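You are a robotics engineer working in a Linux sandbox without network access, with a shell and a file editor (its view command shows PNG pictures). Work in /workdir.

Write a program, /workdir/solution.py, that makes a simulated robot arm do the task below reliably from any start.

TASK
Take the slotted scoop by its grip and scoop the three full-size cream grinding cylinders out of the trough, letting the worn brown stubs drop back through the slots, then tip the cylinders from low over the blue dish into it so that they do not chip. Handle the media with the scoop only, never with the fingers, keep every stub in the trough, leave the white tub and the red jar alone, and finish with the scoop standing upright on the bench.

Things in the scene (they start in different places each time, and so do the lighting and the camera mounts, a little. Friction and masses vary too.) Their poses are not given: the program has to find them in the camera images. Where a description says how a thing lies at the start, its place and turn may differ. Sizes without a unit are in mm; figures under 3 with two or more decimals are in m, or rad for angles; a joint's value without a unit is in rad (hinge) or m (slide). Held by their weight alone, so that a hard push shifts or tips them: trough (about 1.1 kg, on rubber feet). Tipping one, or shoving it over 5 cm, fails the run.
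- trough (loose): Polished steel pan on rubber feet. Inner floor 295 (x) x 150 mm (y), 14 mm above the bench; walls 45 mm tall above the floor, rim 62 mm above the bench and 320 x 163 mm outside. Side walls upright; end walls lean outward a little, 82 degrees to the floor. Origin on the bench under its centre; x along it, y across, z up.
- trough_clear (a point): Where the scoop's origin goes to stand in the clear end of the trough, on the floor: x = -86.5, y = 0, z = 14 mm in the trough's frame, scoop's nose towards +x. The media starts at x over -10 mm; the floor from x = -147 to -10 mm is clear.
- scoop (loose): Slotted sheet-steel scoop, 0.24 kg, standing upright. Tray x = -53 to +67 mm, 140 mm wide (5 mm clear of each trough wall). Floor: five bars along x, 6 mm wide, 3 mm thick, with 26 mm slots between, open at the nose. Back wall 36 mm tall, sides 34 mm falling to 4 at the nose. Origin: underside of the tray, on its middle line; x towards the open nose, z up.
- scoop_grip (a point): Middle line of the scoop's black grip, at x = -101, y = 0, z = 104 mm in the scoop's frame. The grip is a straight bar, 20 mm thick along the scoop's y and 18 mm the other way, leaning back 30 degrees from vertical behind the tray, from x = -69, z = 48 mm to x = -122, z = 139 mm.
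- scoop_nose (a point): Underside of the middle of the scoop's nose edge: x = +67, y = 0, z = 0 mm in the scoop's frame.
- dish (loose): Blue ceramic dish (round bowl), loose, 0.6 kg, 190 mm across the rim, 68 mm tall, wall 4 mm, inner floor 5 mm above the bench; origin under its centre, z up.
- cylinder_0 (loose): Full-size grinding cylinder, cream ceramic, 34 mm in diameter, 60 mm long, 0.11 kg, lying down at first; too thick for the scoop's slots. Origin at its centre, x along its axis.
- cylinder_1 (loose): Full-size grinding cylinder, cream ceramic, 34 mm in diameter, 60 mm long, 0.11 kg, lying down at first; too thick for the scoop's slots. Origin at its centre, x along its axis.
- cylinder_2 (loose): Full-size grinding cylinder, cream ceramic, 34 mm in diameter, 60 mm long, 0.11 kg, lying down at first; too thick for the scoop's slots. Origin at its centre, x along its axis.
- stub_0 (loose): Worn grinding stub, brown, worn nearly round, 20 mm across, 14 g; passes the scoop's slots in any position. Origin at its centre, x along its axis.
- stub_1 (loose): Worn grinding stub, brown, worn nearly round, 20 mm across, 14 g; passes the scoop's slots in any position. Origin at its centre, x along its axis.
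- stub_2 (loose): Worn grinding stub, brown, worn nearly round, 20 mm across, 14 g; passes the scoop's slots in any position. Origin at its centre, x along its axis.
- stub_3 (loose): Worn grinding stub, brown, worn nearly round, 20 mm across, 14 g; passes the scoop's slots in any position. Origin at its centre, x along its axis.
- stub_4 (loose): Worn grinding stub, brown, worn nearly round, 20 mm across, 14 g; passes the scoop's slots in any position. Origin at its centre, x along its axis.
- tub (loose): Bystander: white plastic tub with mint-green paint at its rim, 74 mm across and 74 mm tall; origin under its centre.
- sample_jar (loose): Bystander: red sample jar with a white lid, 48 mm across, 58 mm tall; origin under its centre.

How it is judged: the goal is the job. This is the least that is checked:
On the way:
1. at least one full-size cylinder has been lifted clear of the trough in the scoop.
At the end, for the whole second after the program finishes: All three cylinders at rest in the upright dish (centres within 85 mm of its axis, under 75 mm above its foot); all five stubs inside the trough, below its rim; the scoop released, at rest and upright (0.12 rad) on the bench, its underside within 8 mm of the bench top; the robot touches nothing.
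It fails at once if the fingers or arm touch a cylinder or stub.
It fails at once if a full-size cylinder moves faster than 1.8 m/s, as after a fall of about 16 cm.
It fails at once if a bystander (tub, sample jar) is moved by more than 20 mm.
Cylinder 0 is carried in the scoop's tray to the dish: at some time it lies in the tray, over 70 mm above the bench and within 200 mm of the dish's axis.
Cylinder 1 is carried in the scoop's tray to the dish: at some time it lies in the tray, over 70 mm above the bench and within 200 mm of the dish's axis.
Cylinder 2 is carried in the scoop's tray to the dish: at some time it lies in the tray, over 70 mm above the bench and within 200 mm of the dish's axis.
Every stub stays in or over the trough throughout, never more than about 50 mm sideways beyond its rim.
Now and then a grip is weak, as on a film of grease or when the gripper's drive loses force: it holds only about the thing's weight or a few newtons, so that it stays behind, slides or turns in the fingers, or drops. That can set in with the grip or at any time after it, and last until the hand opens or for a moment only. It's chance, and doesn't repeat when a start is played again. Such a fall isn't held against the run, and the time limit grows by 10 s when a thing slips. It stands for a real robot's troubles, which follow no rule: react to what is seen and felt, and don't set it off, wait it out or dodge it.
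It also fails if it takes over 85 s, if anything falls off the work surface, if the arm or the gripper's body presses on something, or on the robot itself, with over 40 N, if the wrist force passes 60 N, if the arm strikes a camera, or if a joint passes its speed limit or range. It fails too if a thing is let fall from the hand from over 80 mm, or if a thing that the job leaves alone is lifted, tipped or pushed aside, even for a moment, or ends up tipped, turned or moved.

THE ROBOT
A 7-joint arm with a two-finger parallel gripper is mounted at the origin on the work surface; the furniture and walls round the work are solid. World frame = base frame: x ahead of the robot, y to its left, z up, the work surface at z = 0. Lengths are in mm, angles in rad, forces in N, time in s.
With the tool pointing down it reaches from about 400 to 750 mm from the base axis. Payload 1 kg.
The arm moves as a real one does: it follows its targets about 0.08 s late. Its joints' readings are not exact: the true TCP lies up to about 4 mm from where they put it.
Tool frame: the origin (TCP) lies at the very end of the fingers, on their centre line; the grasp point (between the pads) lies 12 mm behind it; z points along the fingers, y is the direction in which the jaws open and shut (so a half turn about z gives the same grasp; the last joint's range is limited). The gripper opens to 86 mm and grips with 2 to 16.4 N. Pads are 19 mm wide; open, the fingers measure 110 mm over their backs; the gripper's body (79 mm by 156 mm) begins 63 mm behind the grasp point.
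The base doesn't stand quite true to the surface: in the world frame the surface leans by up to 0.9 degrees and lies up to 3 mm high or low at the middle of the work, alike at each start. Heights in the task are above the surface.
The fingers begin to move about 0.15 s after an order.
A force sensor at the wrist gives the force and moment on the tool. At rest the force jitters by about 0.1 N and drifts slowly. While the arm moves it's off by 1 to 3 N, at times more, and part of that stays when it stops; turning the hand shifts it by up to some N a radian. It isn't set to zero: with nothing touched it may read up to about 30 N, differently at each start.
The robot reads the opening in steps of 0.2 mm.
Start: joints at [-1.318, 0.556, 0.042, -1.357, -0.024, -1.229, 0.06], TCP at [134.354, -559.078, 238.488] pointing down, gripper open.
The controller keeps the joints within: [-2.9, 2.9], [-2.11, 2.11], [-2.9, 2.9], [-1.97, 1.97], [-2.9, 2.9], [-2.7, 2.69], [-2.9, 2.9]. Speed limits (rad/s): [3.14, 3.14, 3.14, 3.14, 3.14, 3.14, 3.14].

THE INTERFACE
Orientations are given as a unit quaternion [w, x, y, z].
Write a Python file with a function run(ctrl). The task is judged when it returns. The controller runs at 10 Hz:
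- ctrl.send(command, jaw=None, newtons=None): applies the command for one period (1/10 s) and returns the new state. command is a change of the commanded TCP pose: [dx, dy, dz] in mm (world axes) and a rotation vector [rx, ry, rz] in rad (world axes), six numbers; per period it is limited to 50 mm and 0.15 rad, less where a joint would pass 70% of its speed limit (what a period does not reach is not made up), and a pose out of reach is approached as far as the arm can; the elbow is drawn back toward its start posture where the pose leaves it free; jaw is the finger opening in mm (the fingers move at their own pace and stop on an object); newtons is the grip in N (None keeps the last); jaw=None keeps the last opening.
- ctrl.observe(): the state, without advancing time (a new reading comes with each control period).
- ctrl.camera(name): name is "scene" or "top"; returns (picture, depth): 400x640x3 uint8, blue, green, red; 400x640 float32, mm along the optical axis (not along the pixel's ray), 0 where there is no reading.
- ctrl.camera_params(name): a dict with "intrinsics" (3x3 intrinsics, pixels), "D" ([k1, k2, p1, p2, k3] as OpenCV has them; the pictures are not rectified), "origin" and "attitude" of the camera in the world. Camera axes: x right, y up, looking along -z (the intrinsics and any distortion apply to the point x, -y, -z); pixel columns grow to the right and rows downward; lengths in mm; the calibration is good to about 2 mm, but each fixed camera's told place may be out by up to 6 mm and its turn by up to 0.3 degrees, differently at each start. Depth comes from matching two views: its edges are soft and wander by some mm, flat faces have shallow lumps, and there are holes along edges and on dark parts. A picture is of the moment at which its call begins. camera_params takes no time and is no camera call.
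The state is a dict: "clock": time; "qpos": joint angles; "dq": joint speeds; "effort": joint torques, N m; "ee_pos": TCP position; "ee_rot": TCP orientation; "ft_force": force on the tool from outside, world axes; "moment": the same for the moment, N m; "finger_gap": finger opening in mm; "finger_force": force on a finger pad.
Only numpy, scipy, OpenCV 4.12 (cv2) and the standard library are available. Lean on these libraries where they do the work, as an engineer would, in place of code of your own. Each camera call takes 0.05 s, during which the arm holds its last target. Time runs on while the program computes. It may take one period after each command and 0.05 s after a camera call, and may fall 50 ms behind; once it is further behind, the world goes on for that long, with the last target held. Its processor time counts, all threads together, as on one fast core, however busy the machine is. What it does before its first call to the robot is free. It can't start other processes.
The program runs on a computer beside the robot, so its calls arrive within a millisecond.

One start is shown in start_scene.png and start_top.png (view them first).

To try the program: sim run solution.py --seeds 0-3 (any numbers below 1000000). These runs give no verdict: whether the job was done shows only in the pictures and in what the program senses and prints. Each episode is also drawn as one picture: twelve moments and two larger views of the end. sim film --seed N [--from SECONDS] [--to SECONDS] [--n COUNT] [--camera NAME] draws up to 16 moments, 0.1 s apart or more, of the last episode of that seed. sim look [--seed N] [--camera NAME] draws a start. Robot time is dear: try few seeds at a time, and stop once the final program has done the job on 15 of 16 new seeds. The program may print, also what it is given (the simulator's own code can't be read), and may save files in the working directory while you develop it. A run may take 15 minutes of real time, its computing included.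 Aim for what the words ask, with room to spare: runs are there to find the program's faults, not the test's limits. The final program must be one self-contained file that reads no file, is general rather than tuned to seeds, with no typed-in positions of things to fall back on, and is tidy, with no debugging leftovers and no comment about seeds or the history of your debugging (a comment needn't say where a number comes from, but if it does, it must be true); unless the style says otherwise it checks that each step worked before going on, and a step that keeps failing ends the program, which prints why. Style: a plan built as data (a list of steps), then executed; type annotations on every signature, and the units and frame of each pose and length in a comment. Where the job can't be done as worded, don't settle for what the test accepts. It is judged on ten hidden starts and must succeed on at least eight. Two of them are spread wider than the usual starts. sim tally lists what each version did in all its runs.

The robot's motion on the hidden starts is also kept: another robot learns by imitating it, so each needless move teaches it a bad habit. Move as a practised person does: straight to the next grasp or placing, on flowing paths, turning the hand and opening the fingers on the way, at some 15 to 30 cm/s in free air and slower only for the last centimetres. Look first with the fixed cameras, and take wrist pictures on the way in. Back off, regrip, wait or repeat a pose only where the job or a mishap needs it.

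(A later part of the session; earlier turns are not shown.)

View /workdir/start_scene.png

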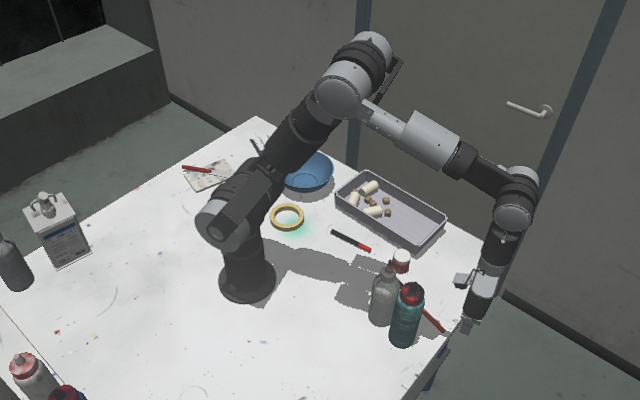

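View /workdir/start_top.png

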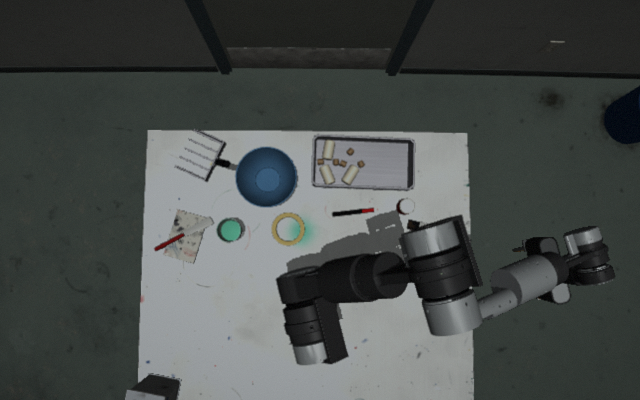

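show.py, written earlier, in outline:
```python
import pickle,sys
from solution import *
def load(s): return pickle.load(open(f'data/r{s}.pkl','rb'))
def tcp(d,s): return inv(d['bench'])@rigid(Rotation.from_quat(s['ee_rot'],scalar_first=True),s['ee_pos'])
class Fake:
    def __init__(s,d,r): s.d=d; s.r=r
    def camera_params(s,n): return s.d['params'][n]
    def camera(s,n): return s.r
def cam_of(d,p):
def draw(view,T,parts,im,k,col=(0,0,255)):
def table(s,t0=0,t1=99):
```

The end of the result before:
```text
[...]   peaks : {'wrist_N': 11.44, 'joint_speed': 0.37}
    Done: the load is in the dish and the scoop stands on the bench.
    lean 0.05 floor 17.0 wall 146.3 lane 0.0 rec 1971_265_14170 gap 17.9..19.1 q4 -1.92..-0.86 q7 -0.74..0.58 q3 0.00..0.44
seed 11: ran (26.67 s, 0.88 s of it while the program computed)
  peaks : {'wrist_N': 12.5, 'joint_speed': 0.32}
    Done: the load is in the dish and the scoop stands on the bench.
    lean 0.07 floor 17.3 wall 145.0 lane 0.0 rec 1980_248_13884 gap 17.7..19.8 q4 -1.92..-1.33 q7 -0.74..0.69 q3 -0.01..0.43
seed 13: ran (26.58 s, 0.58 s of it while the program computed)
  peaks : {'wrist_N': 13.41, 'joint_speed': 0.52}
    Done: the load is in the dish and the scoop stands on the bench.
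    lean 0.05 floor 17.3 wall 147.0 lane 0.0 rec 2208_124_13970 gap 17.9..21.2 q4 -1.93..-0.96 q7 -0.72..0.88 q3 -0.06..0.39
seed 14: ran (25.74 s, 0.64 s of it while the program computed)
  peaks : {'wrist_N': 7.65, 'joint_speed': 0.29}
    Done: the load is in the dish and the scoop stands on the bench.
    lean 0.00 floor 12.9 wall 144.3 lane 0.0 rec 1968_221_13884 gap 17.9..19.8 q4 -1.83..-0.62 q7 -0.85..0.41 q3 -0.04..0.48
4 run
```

```bash
cd /workdir; python3 -c "
from show import *
table(13,3.5,19.5)
sheet([5,11,13,14],cols=5,only=['sift','tip','final'],overlay=False)"
```

View /workdir/m.png

```text
3.58 grasp        [384.4 -31.8  76.4] [-0.44  0.   -0.01] F [10.8  0.2  1.7] M [-0.    0.37 -0.26] 45.9 0.0
3.68 grasp        [396.9 -29.7  66.1] [-0.43 -0.   -0.01] F [10.   1.5  2. ] M [-0.01  0.36 -0.26] 45.9 0.0
3.78 grasp        [404.6 -28.2  54. ] [-0.44 -0.   -0.01] F [10.3  0.9  3.6] M [ 0.01  0.39 -0.26] 45.9 0.0
3.88 grasp        [412.3 -26.9  42.3] [-0.44 -0.   -0.01] F [9.7 1.4 2.1] M [-0.    0.38 -0.25] 45.9 0.0
3.98 grasp        [419.5 -25.6  31.7] [-0.44 -0.   -0.01] F [9.1 0.8 4.1] M [ 0.    0.36 -0.26] 45.9 0.0
4.08 grasp        [424.5 -24.1  21.2] [-0.44 -0.   -0.  ] F [9.3 1.6 1.7] M [ 0.    0.38 -0.25] 45.9 0.0
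4.18 grasp        [428.9 -22.5  12.2] [-0.44 -0.    0.  ] F [10.7  1.   1.4] M [ 0.    0.39 -0.26] 45.9 0.0
4.28 grasp        [432.8 -21.4   5.5] [-0.44  0.    0.  ] F [9.4 1.7 2.1] M [-0.01  0.38 -0.26] 45.9 0.0
4.38 grasp        [435.3 -20.7   1.3] [-0.44  0.    0.  ] F [10.1  1.4  2.2] M [-0.    0.38 -0.27] 45.9 0.0
4.48 grasp        [436.3 -20.6  -0.5] [-0.44  0.    0.  ] F [9.6 1.2 2.5] M [-0.    0.39 -0.26] 45.9 0.0
4.58 p/close_jaws [436.5 -20.3  -1.1] [-0.44  0.    0.  ] F [9.9 1.3 2.9] M [ 0.    0.39 -0.26] 45.9 0.0
4.68 p/close_jaws [436.2 -20.2  -1.3] [-0.44  0.    0.  ] F [10.2  1.4  2.5] M [-0.01  0.39 -0.26] 42.0 0.0
4.78 p/close_jaws [436.5 -19.5  -1.4] [-0.44  0.    0.  ] F [9.8 1.5 2.6] M [-0.01  0.39 -0.25] 26.3 0.0
4.88 p/close_jaws [437.  -18.4  -1.5] [-0.44  0.    0.  ] F [10.   1.6  1.7] M [-0.02  0.48 -0.23] 17.9 16.4
4.98 p/close_jaws [436.8 -19.6  -1.3] [-0.44  0.    0.  ] F [9.8 1.6 0.7] M [ 0.03  0.66 -0.23] 17.9 16.4
5.08 straighten   [436.5 -21.   -0.7] [-0.44  0.    0.  ] F [9.4 1.1 0.1] M [ 0.03  0.8  -0.27] 17.9 16.4
5.18 straighten   [437.2 -20.6   0.3] [-0.44  0.    0.  ] F [10.3  1.   0.4] M [ 0.04  0.8  -0.25] 17.9 16.4
5.28 straighten   [438.8 -20.1   3. ] [-0.43 -0.    0.01] F [11.   1.6  0.1] M [ 0.04  0.74 -0.26] 17.9 16.4
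5.38 straighten   [439.3 -18.4   6.5] [-0.41 -0.    0.  ] F [9.  1.7 0.4] M [ 0.07  0.78 -0.21] 17.9 16.4
5.48 straighten   [438.1 -18.   11. ] [-0.36 -0.   -0.  ] F [10.6  2.2  0.5] M [ 0.    0.71 -0.24] 17.9 16.4
5.58 straighten   [436.3 -15.1  11.2] [-0.31  0.   -0.01] F [10.2  1.1  0.7] M [-0.02  0.81 -0.24] 17.9 16.4
5.68 straighten   [437.5 -11.4  10.3] [-0.25  0.   -0.01] F [ 9.7  1.1 -0.8] M [-0.15  0.79 -0.31] 17.9 16.4
5.78 ighten/stand [440.   -7.6   9.2] [-0.19  0.   -0.  ] F [10.6 -0.8 -0.9] M [-0.2   0.75 -0.33] 17.9 16.4
5.88 ighten/stand [441.7  -4.5   7.2] [-0.16  0.   -0.  ] F [10.1  0.3  0.9] M [-0.22  0.77 -0.32] 17.9 16.4
5.98 ighten/stand [443.8  -1.9   5. ] [-0.14 -0.    0.  ] F [10.9  0.6  1.1] M [-0.19  0.75 -0.3 ] 17.9 16.4
6.08 ighten/stand [444.8  -0.4   2.8] [-0.14 -0.    0.  ] F [ 9.9 -0.   0.2] M [-0.21  0.78 -0.28] 17.9 16.4
6.18 ighten/stand [446.3   1.    0.7] [-0.13 -0.    0.  ] F [10.6  0.4  0.5] M [-0.14  0.75 -0.26] 17.9 16.4
6.28 ighten/stand [447.    0.1  -0.8] [-0.13 -0.01  0.  ] F [ 9.5 -0.1  7.2] M [ 0.04  0.06 -0.31] 17.9 16.4
6.38 en/open_jaws [446.8   0.3  -0.7] [-0.13 -0.01  0.  ] F [8.6 1.3 9.9] M [ 0.36 -0.34 -0.19] 17.9 16.4
6.48 en/open_jaws [448.5  -0.3  -1.2] [-0.12 -0.01 -0.  ] F [ 9.6 -0.4  2.5] M [-0.13  0.36 -0.27] 21.8 0.0
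6.58 en/open_jaws [448.3  -0.2  -1.1] [-0.13 -0.01 -0.  ] F [ 9.8 -0.   2.6] M [-0.11  0.36 -0.28] 30.6 0.0
6.68 straighten   [450.1  48.8   4.5] [ 0.01 -0.02  0.24] F [9.4 1.8 2.1] M [-0.05  0.37 -0.23] 31.8 0.0
6.78 straighten   [450.1  42.2   2. ] [-0.   -0.02  0.22] F [ 9.3 -1.5  1.8] M [-0.17  0.39 -0.33] 32.0 0.0
6.88 straighten   [450.6  37.    0.2] [-0.02 -0.02  0.19] F [9.5 1.  1.5] M [-0.11  0.39 -0.3 ] 32.0 0.0
6.98 straighten   [451.4  26.7   0.3] [-0.05 -0.01  0.13] F [9.  0.5 1.9] M [-0.02  0.31 -0.29] 32.0 0.0
7.08 straighten   [448.6  14.8   0.3] [-0.09 -0.    0.08] F [9.2 1.3 2.3] M [ 0.04  0.31 -0.28] 32.0 0.0
7.18 straighten   [446.3   6.3   0.6] [-0.12 -0.    0.03] F [10.   1.9  3.2] M [ 0.1   0.29 -0.25] 32.0 0.0
7.28 straighten   [444.8   0.8   0.6] [-0.13 -0.    0.01] F [10.3  1.8  2.6] M [ 0.1   0.27 -0.27] 32.0 0.0
7.38 n/close_jaws [442.1  -1.9   0.1] [-0.14  0.    0.  ] F [9.  1.1 3. ] M [ 0.09  0.3  -0.27] 32.0 0.0
7.48 n/close_jaws [441.5  -2.7   0.2] [-0.14  0.   -0.  ] F [10.1  1.   2.9] M [ 0.08  0.28 -0.28] 28.0 0.0
7.58 n/close_jaws [441.7  -2.9   1.2] [-0.15 -0.   -0.  ] F [10.8  1.5  4.9] M [ 0.06 -0.17 -0.21] 18.2 16.2
7.68 n/close_jaws [441.4  -3.    0.9] [-0.15  0.   -0.  ] F [11.   1.2  4.8] M [-0.03 -0.22 -0.26] 18.2 16.2
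7.78 enter        [441.3  -2.9   0.7] [-0.15  0.   -0.  ] F [10.7  0.4  5.6] M [-0.11 -0.28 -0.31] 18.2 16.2
7.88 enter        [441.2  -1.1   1.1] [-0.14  0.   -0.  ] F [11.   0.1  1.8] M [-0.01  0.32 -0.31] 18.1 16.1
7.98 enter        [441.6   2.2   5. ] [-0.14  0.    0.01] F [ 8.8  1.3 -0.9] M [ 0.13  0.79 -0.28] 17.9 16.4
8.08 enter        [442.8   1.4  16.3] [-0.14  0.    0.01] F [ 9.5  1.8 -1.3] M [ 0.11  0.72 -0.27] 17.9 16.4
8.18 enter        [443.   -1.5  32.4] [-0.14  0.    0.  ] F [10.9  0.2 -1.1] M [ 0.05  0.69 -0.31] 17.9 16.4
8.28 enter        [443.   -1.1  50.2] [-0.14  0.   -0.  ] F [10.8  2.2 -0.9] M [ 0.13  0.68 -0.27] 17.9 16.4
8.38 enter        [442.6  -1.   68.5] [-0.14  0.   -0.  ] F [11.6  2.2 -0.2] M [ 0.11  0.59 -0.27] 17.9 16.4
8.48 enter        [438.3  -0.5  83.6] [-0.13  0.   -0.  ] F [10.   1.6  0.3] M [ 0.12  0.63 -0.27] 17.9 16.4
8.58 enter        [429.5   0.4  94.6] [-0.13  0.   -0.  ] F [11.6  1.5 -0.1] M [ 0.13  0.44 -0.25] 17.9 16.4
8.68 enter        [408.7  -0.4  98.8] [-0.12  0.01 -0.  ] F [10.5  0.4  0.4] M [ 0.1   0.64 -0.27] 17.9 16.4
8.78 enter        [383.6  -2.3 102.7] [-0.12  0.02 -0.01] F [11.6  1.9  1.1] M [ 0.08  0.57 -0.3 ] 17.9 16.4
8.88 enter        [357.1  -2.  101.9] [-0.11  0.03 -0.01] F [8.6 2.2 0.7] M [ 0.15  0.65 -0.27] 17.9 16.4
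8.98 enter        [330.9  -2.2 101.4] [-0.1   0.04 -0.01] F [ 9.4  4.  -0.5] M [ 0.09  0.63 -0.29] 17.9 16.4
9.08 enter        [305.2  -2.2 101.1] [-0.09  0.05 -0.01] F [9.8 1.4 1. ] M [ 0.09  0.62 -0.29] 17.9 16.4
9.18 enter        [279.2  -2.2 100.8] [-0.09  0.06 -0.01] F [10.3  1.9  0.4] M [ 0.09  0.61 -0.28] 17.9 16.4
9.28 enter        [253.4  -2.2 100.5] [-0.08  0.07 -0.01] F [ 9.4  2.6 -0.1] M [ 0.08  0.59 -0.28] 17.9 16.4
9.38 enter        [227.2  -2.1 100.2] [-0.07  0.08 -0.01] F [10.3  3.2  0.6] M [ 0.07  0.57 -0.29] 17.9 16.4
9.48 enter        [200.   -1.7  99.7] [-0.07  0.09 -0.  ] F [9.6 1.3 0.2] M [ 0.06  0.57 -0.29] 17.9 16.4
9.58 enter        [172.5  -0.7  99.2] [-0.06  0.1  -0.  ] F [10.7  2.5  1.3] M [ 0.09  0.59 -0.28] 17.9 16.4
9.68 enter        [146.8  -0.6  99. ] [-0.05  0.11 -0.  ] F [10.4  1.   0.8] M [ 0.06  0.55 -0.28] 17.9 16.4
9.78 enter        [121.8  -0.7  99. ] [-0.04  0.12 -0.  ] F [11.1  1.   2.3] M [ 0.05  0.52 -0.29] 17.9 16.4
9.88 enter        [96.  -0.5 98.8] [-0.03  0.13 -0.  ] F [10.6  0.7  0.9] M [ 0.07  0.53 -0.28] 17.9 16.4
9.98 enter        [70.4 -0.4 98.7] [-0.02  0.14  0.  ] F [10.5  1.1  0.9] M [ 0.06  0.51 -0.28] 17.9 16.4
10.08 enter        [45.1 -0.5 98.2] [-0.02  0.15  0.  ] F [9.4 0.9 1.6] M [ 0.02  0.55 -0.29] 17.9 16.4
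10.18 enter        [22.3 -0.4 96.6] [-0.01  0.15  0.  ] F [10.5 -0.3 -0.5] M [-0.01  0.58 -0.31] 17.9 16.4
10.28 enter        [ 4.8 -0.5 93.3] [-0.01  0.16  0.  ] F [8.7 1.5 1.8] M [-0.03  0.61 -0.32] 17.9 16.4
10.38 enter        [-5.8 -0.1 88.4] [-0.    0.16  0.  ] F [8.6 1.3 0.7] M [ 0.03  0.56 -0.29] 17.9 16.4
10.48 enter        [-11.7  -0.7  82.1] [-0.    0.16  0.  ] F [9.1 0.2 0.9] M [-0.06  0.57 -0.32] 17.9 16.4
10.58 enter        [-14.4   0.9  76.1] [0.   0.15 0.  ] F [9.7 1.1 1.1] M [ 0.06  0.48 -0.26] 17.9 16.4
10.68 enter        [-17.8  -0.1  70.4] [0.   0.16 0.  ] F [9.8 0.9 0.5] M [ 0.02  0.54 -0.29] 17.9 16.4
10.78 enter        [-20.8  -2.2  66.5] [-0.    0.16 -0.  ] F [ 9.8  0.8 -0.6] M [ 0.01  0.51 -0.29] 17.9 16.4
10.88 enter        [-21.5  -2.8  62.7] [-0.    0.16 -0.01] F [10.1  0.9  1.2] M [ 0.02  0.49 -0.3 ] 17.9 16.4
10.98 enter        [-19.7  -1.4  57.1] [-0.    0.16 -0.  ] F [9.8 1.1 0. ] M [ 0.02  0.51 -0.29] 17.9 16.4
11.08 enter        [-18.6  -0.4  51.6] [ 0.    0.16 -0.  ] F [11.1  1.5  1. ] M [ 0.02  0.49 -0.29] 17.9 16.4
11.18 enter        [-18.1  -0.   45.8] [0.   0.16 0.  ] F [ 9.6  0.3 -0.2] M [ 0.02  0.49 -0.29] 17.9 16.4
11.28 enter        [-17.6   0.2  39.6] [0.   0.16 0.  ] F [11.   0.1  1.1] M [ 0.02  0.5  -0.3 ] 17.9 16.4
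11.38 enter        [-16.8   0.4  33.3] [0.   0.16 0.  ] F [ 9.6 -0.   0.4] M [ 0.02  0.5  -0.29] 17.9 16.4
11.48 enter        [-16.3   0.4  27.5] [0.   0.16 0.  ] F [10.2  1.   0.3] M [ 0.02  0.5  -0.29] 17.9 16.4
11.58 enter        [-16.    0.4  22.9] [0.   0.16 0.  ] F [10.4  0.7  0.2] M [ 0.02  0.5  -0.29] 17.9 16.4
11.68 enter        [-16.    0.3  19.7] [0.   0.16 0.  ] F [9.  1.1 0.2] M [ 0.02  0.51 -0.28] 17.9 16.4
11.78 enter        [-16.1   0.2  17.4] [0.   0.16 0.  ] F [10.1  1.1  0.5] M [ 0.03  0.5  -0.29] 17.9 16.4
11.88 enter        [-15.9   0.1  16.3] [ 0.    0.16 -0.  ] F [9.1 0.7 3.1] M [ 0.01  0.09 -0.26] 17.9 16.4
11.98 sweep        [-15.9   0.   15.9] [ 0.    0.16 -0.  ] F [9.  0.8 3.7] M [ 0.01 -0.05 -0.26] 17.9 16.5
12.08 sweep        [-15.2  -0.1  15.9] [ 0.    0.16 -0.  ] F [8.6 0.6 4. ] M [-0.    0.   -0.28] 17.9 16.4
12.18 sweep        [-11.6   0.8  15.5] [ 0.    0.15 -0.  ] F [ 8.8 -0.2  5.8] M [-0.04 -0.07 -0.32] 17.9 16.5
12.28 sweep        [-2.6  1.4 15.4] [0.   0.13 0.  ] F [8.7 0.8 5.8] M [-0.09 -0.13 -0.31] 17.9 16.5
12.38 sweep        [ 7.5  2.2 14.4] [-0.    0.12  0.  ] F [8.4 0.5 5.3] M [-0.11 -0.29 -0.32] 18.1 16.7
12.48 sweep        [14.9  2.8 14.8] [-0.    0.11  0.  ] F [8.8 0.6 5.2] M [-0.04 -0.14 -0.28] 18.1 16.6
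12.58 sweep        [23.9  0.9 16.2] [-0.    0.11  0.  ] F [8.6 0.7 2.7] M [-0.02  0.24 -0.25] 17.9 16.4
12.68 sweep        [36.1 -0.8 16.8] [ 0.   0.1 -0. ] F [9.  0.8 1.6] M [-0.02  0.56 -0.27] 17.9 16.4
12.78 sweep        [46.8 -1.2 17.3] [ 0.   0.1 -0. ] F [10.5  0.5 -0.2] M [ 0.03  0.72 -0.25] 17.9 16.4
12.88 sweep        [56.4 -1.7 17.7] [ 0.    0.09 -0.  ] F [ 9.8  0.3 -0.8] M [ 0.02  0.87 -0.26] 17.9 16.4
12.98 sweep        [65.9 -2.  18.2] [ 0.    0.09 -0.  ] F [10.7  0.6  0.6] M [ 0.    0.82 -0.28] 17.9 16.4
13.08 sweep        [75.1 -1.2 18.7] [ 0.    0.08 -0.  ] F [9.  1.  1.7] M [ 0.03  0.64 -0.27] 17.9 16.4
13.18 sweep        [82.9 -0.9 17.9] [ 0.    0.08 -0.  ] F [ 8.3  1.2 -0.6] M [ 0.02  1.02 -0.2 ] 17.9 16.4
13.28 sweep        [92.3 -0.8 18.1] [-0.    0.08 -0.  ] F [ 9.4  1.2 -0.1] M [ 0.    0.95 -0.26] 17.9 16.4
13.38 sweep        [101.8  -1.3  17.9] [-0.    0.07 -0.  ] F [ 8.9  0.8 -0.4] M [-0.1   1.06 -0.31] 17.9 16.5
13.48 sweep        [111.   -0.6  18. ] [-0.    0.07 -0.  ] F [ 8.4  1.7 -0.5] M [-0.07  1.09 -0.32] 17.9 16.5
13.58 sweep        [118.3  -0.8  18. ] [-0.    0.06 -0.  ] F [ 8.2  1.2 -1.4] M [-0.08  1.13 -0.34] 17.9 16.5
13.68 sweep        [125.7  -0.7  18. ] [-0.    0.06 -0.  ] F [ 9.2  0.3 -0.1] M [-0.11  1.07 -0.37] 17.9 16.5
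13.78 sweep        [129.7  -0.5  17.8] [ 0.    0.06 -0.  ] F [ 7.9 -0.3  0.4] M [-0.12  1.13 -0.29] 17.9 16.4
13.88 sweep        [132.   -0.2  17.7] [-0.    0.06 -0.  ] F [7.4 0.8 0.9] M [-0.12  1.11 -0.28] 17.9 16.4
13.98 sweep        [135.7   0.1  17.7] [-0.    0.06 -0.  ] F [7.4 1.1 1. ] M [-0.13  1.07 -0.26] 17.9 16.4
14.08 sweep        [139.6   0.1  17.6] [ 0.    0.05 -0.  ] F [7.5 1.2 1. ] M [-0.14  1.03 -0.26] 17.9 16.4
14.18 sweep        [142.6   0.1  17.5] [ 0.    0.05 -0.  ] F [7.3 0.7 0.9] M [-0.14  1.05 -0.23] 17.9 16.4
14.28 sweep        [145.5   0.1  17.5] [ 0.    0.05 -0.  ] F [7.  0.8 0.4] M [-0.13  1.03 -0.22] 17.9 16.4
14.38 sweep        [146.9  -0.1  17.3] [ 0.    0.06 -0.  ] F [5.3 0.4 2.9] M [-0.07  1.17 -0.17] 17.9 16.4
14.48 sweep        [147.   -0.3  17.1] [-0.    0.06 -0.  ] F [2.5 0.8 4.7] M [-0.04  1.33 -0.11] 17.9 16.4
14.58 lift         [147.2  -0.4  17.3] [-0.    0.06 -0.  ] F [2.1 0.5 4.7] M [ 0.03  1.49 -0.07] 17.9 16.4
14.68 lift         [147.7   0.   18.3] [-0.    0.06 -0.  ] F [ 6.   0.1 -0.4] M [-0.17  1.5  -0.23] 17.9 16.5
14.78 lift         [149.5   0.5  21.6] [0.   0.03 0.  ] F [ 8.1  0.4 -0.7] M [-0.09  1.44 -0.27] 18.2 16.8
14.88 lift         [149.7   0.9  23.4] [ 0. -0.  0.] F [ 8.5  1.1 -3.2] M [-0.15  1.4  -0.3 ] 18.2 16.9
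14.98 lift         [149.9   1.7  27.3] [ 0.   -0.05  0.01] F [10.1  0.3 -4.2] M [-0.09  1.47 -0.28] 18.6 17.2
15.08 lift         [148.7   1.4  33.1] [-0.   -0.1   0.01] F [ 8.5  1.7 -2.5] M [-0.1   1.56 -0.26] 19.1 17.6
15.18 lift         [147.7   1.1  39.6] [-0.   -0.15  0.01] F [ 8.8  1.5 -2.8] M [-0.06  1.66 -0.26] 19.3 17.7
15.28 lift         [147.3   0.8  46.4] [-0.  -0.2  0. ] F [ 8.   0.6 -2.8] M [-0.07  1.79 -0.25] 19.4 18.0
15.38 lift         [147.6   0.8  53.5] [-0.   -0.24  0.01] F [ 9.8  0.7 -4. ] M [-0.09  1.94 -0.28] 20.0 18.1
15.48 lift         [147.4   1.   61.9] [-0.   -0.27  0.  ] F [ 9.5  0.7 -6.1] M [-0.1   2.32 -0.27] 21.0 17.7
15.58 lift         [147.6   0.9  75.6] [-0.   -0.29  0.  ] F [ 9.1  1.  -3.7] M [-0.09  1.89 -0.31] 21.2 16.6
15.68 lift         [149.4   1.2  88.7] [ 0.   -0.31  0.01] F [ 9.7  0.1 -5. ] M [-0.09  2.03 -0.28] 21.2 16.6
15.78 sift         [147.8   0.2 105.2] [ 0.   -0.31  0.  ] F [ 9.2 -0.2 -3.7] M [-0.03  1.88 -0.2 ] 21.2 16.5
15.88 sift         [146.   -1.8 119.8] [ 0.   -0.3  -0.01] F [ 8.4  0.3 -2.3] M [-0.08  1.6  -0.34] 21.0 16.2
15.98 sift         [146.7  -1.2 129.3] [ 0.   -0.31 -0.01] F [10.1  0.9 -2. ] M [-0.    1.29 -0.26] 20.8 16.0
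16.18 tip          [146.5  -1.1 131. ] [ 0.  -0.3 -0. ] F [ 9.3  0.7 -4.1] M [-0.01  1.64 -0.27] 20.8 16.4
16.28 tip          [148.3  -1.7 132.6] [-0.   -0.3  -0.01] F [ 8.   1.8 -3.2] M [-0.02  1.51 -0.28] 20.8 16.3
16.38 tip          [157.7  -0.7 131.6] [-0.   -0.3  -0.01] F [ 8.4  1.  -2.9] M [-0.05  1.76 -0.33] 21.0 16.6
16.48 tip          [176.2   3.  132.5] [ 0.01 -0.3  -0.01] F [10.3  1.2 -3.8] M [-0.01  1.49 -0.23] 20.8 16.2
16.58 tip          [196.7   6.  132.4] [ 0.01 -0.3  -0.01] F [ 7.6  0.1 -3. ] M [-0.08  1.56 -0.33] 20.8 16.3
16.68 tip          [218.4  10.4 132.5] [ 0.02 -0.3  -0.01] F [ 9.1  0.1 -1.4] M [-0.02  1.5  -0.23] 20.8 16.3
16.78 tip          [240.2  14.3 132.3] [ 0.03 -0.3  -0.01] F [ 9.2 -0.1 -2.4] M [-0.05  1.51 -0.28] 20.8 16.3
16.88 tip          [261.6  18.1 131.9] [ 0.04 -0.3  -0.01] F [ 9.2  0.  -2.7] M [-0.06  1.52 -0.26] 20.8 16.3
16.98 tip          [283.1  22.2 131.6] [ 0.04 -0.3  -0.01] F [ 9.  -0.  -2.8] M [-0.05  1.52 -0.26] 20.8 16.3
17.08 tip          [304.6  26.  131.2] [ 0.05 -0.3  -0.01] F [ 9.   1.3 -3.1] M [-0.08  1.51 -0.27] 20.8 16.3
17.18 tip          [326.1  30.  131. ] [ 0.05 -0.3  -0.01] F [10.1  2.1 -3.4] M [-0.09  1.51 -0.26] 20.8 16.3
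17.28 tip          [347.7  34.1 130.7] [ 0.06 -0.3  -0.01] F [ 9.4  0.7 -1.9] M [-0.1   1.52 -0.26] 20.8 16.3
17.38 tip          [369.2  38.1 130.4] [ 0.07 -0.3  -0.01] F [ 9.7 -0.8 -4.3] M [-0.12  1.51 -0.27] 20.8 16.3
17.48 tip          [390.6  42.1 130.1] [ 0.08 -0.3  -0.01] F [ 8.8  0.8 -2.3] M [-0.11  1.5  -0.26] 20.8 16.3
17.58 tip          [411.6  45.9 129.6] [ 0.08 -0.3  -0.01] F [ 9.5  0.1 -3.9] M [-0.13  1.51 -0.26] 20.8 16.3
17.68 tip          [432.5  49.7 129.1] [ 0.09 -0.3  -0.  ] F [ 9.7  0.2 -3.6] M [-0.14  1.51 -0.26] 20.8 16.3
17.78 tip          [453.1  53.4 128.4] [ 0.09 -0.3  -0.  ] F [ 7.9 -0.3 -3.3] M [-0.14  1.5  -0.26] 20.8 16.3
17.88 tip          [473.9  57.1 127.8] [ 0.09 -0.3  -0.  ] F [ 7.9  1.3 -2.7] M [-0.14  1.55 -0.26] 20.8 16.3
17.98 tip          [495.8  60.9 127.9] [ 0.1 -0.3 -0. ] F [ 9.4  0.8 -2.8] M [-0.17  1.5  -0.28] 20.8 16.3
18.08 tip          [517.6  65.  127.8] [ 0.11 -0.3  -0.  ] F [ 8.8  0.1 -2. ] M [-0.17  1.51 -0.27] 20.8 16.3
18.18 tip          [539.3  68.8 127.6] [ 0.11 -0.3  -0.  ] F [ 8.2 -0.8 -2.4] M [-0.17  1.52 -0.28] 20.8 16.3
18.28 tip          [561.   72.7 127.6] [ 0.12 -0.3  -0.  ] F [ 9.5  0.7 -2.2] M [-0.19  1.5  -0.27] 20.8 16.3
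18.38 tip          [582.7  76.7 127.5] [ 0.13 -0.3  -0.  ] F [10.9  0.3 -2.8] M [-0.2   1.51 -0.27] 20.8 16.3
18.48 tip          [604.3  80.7 127.4] [ 0.13 -0.3  -0.  ] F [ 8.6  0.1 -3.9] M [-0.21  1.51 -0.27] 20.8 16.3
18.58 tip          [626.   84.7 127.2] [ 0.14 -0.3  -0.  ] F [ 8.2  1.8 -4. ] M [-0.21  1.51 -0.26] 20.8 16.3
18.68 tip          [647.1  88.8 126.7] [ 0.15 -0.3   0.  ] F [ 7.8 -0.4 -5.2] M [-0.24  1.46 -0.27] 20.8 16.3
18.78 tip          [665.8  93.7 124.7] [ 0.15 -0.29  0.  ] F [ 8.8 -0.5 -1.8] M [-0.28  1.42 -0.33] 20.8 16.2
18.88 tip          [682.3 100.7 121.8] [ 0.16 -0.27  0.01] F [10.2  1.  -4.1] M [-0.22  1.4  -0.26] 20.8 16.2
18.98 tip          [693.5 105.5 117.1] [ 0.16 -0.23  0.01] F [ 8.4  0.8 -3.3] M [-0.17  1.21 -0.2 ] 20.8 15.9
19.08 tip          [697.  105.1 108.4] [ 0.16 -0.18  0.01] F [ 9.  -0.  -1.8] M [-0.29  1.36 -0.29] 20.8 16.2
19.18 tip          [700.  104.9 100.5] [ 0.16 -0.12  0.01] F [10.2  0.8 -1.6] M [-0.23  1.22 -0.29] 20.8 16.0
19.28 tip          [702.8 106.3  92.9] [ 0.16 -0.06  0.01] F [10.3 -0.2 -0.8] M [-0.17  1.15 -0.27] 20.8 16.0
19.38 tip          [704.8 106.1  86.9] [ 0.16 -0.01  0.01] F [11.2 -0.3  0.3] M [-0.07  0.81 -0.29] 20.5 15.0
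19.48 tip          [706.6 104.3  82.5] [0.16 0.04 0.01] F [9.8 0.6 0.6] M [ 0.02  0.65 -0.31] 20.3 14.8
```

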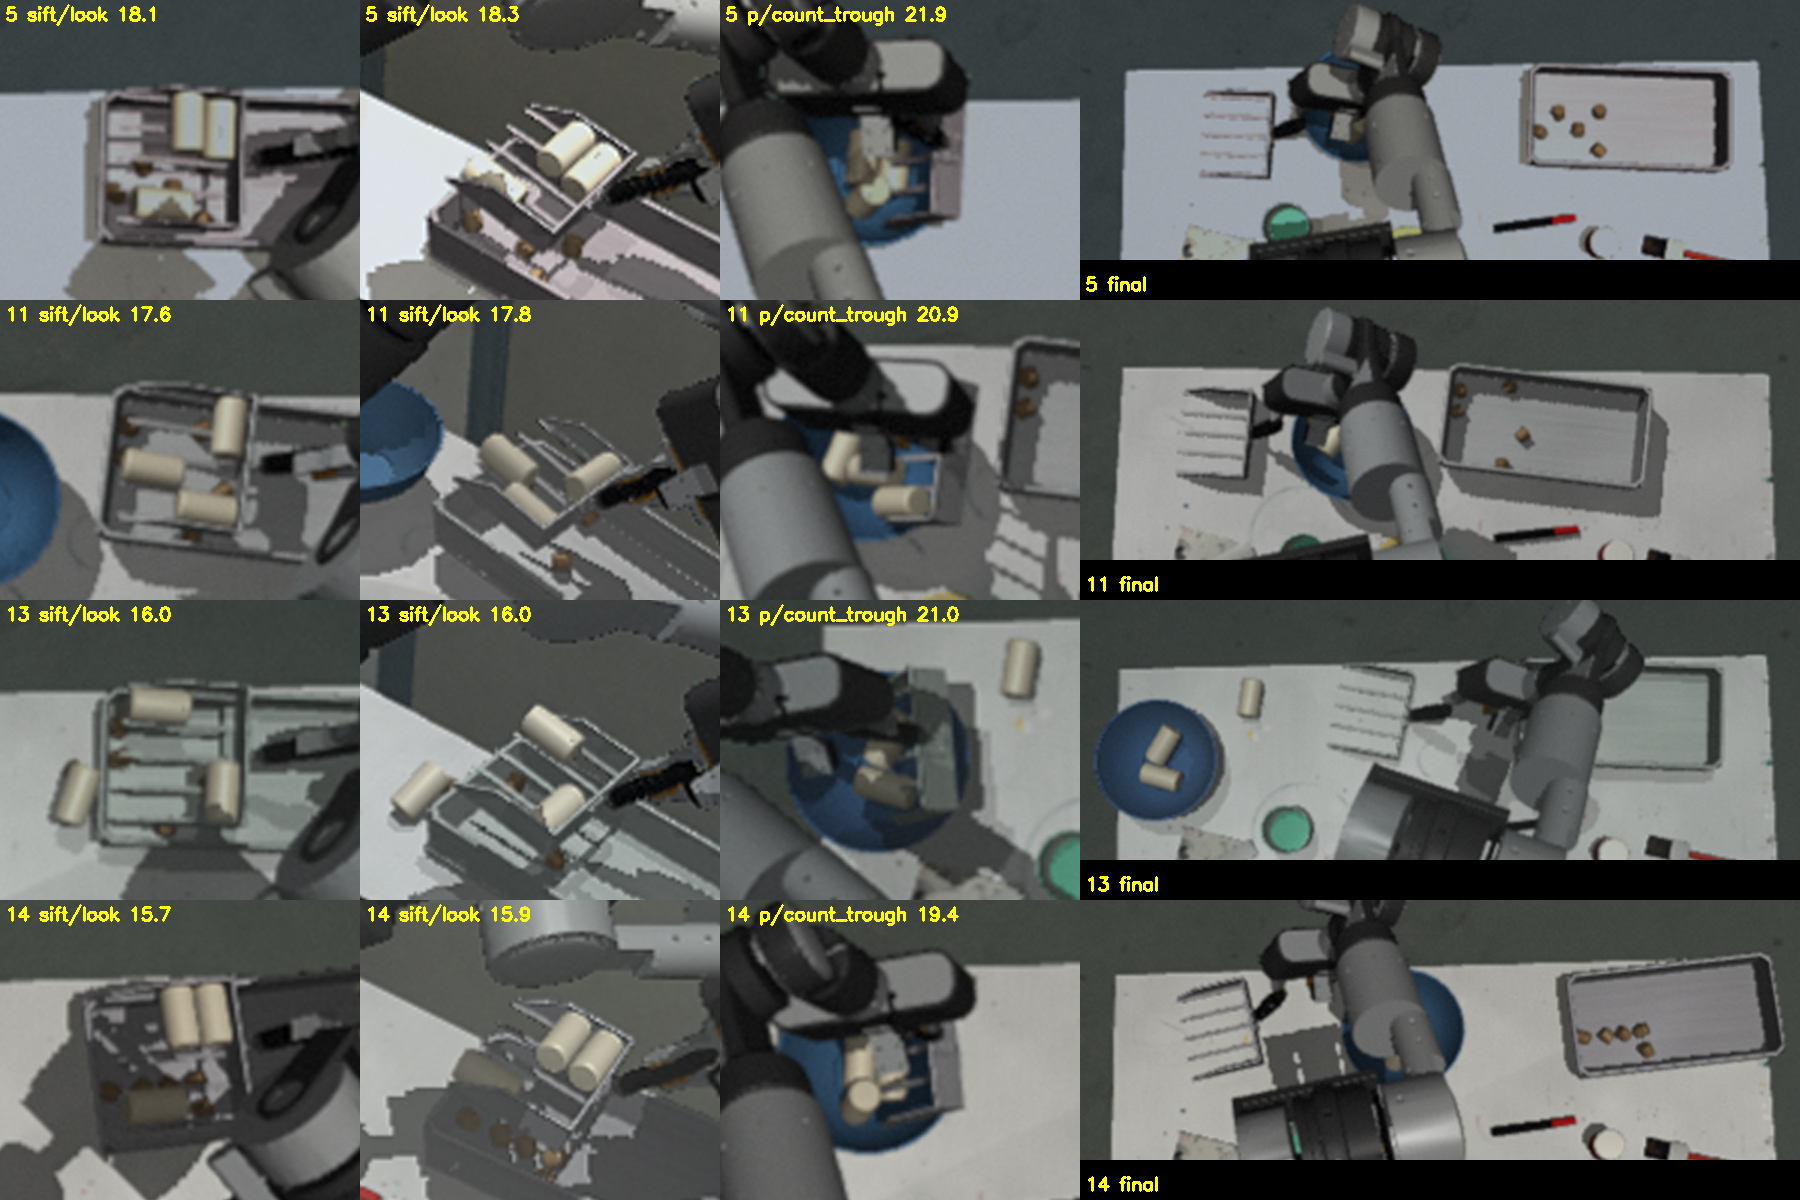

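```bash
cd /workdir; sim film --seed 13 --from 14.3 --to 16.0 --n 16 --camera top;  sim film --seed 13 --from 14.3 --to 16.0 --n 16 --camera scene; python3 -c "
import cv2,glob,os
for f in sorted(glob.glob('pics/part*'),key=os.path.getmtime)[-2:]: print(f,cv2.imread(f).shape)"
```

```text
picture: /workdir/pics/part_1_13.png
picture: /workdir/pics/part_2_13.png
pics/part_1_13.png (900, 1200, 3)
pics/part_2_13.png (900, 1200, 3)
```

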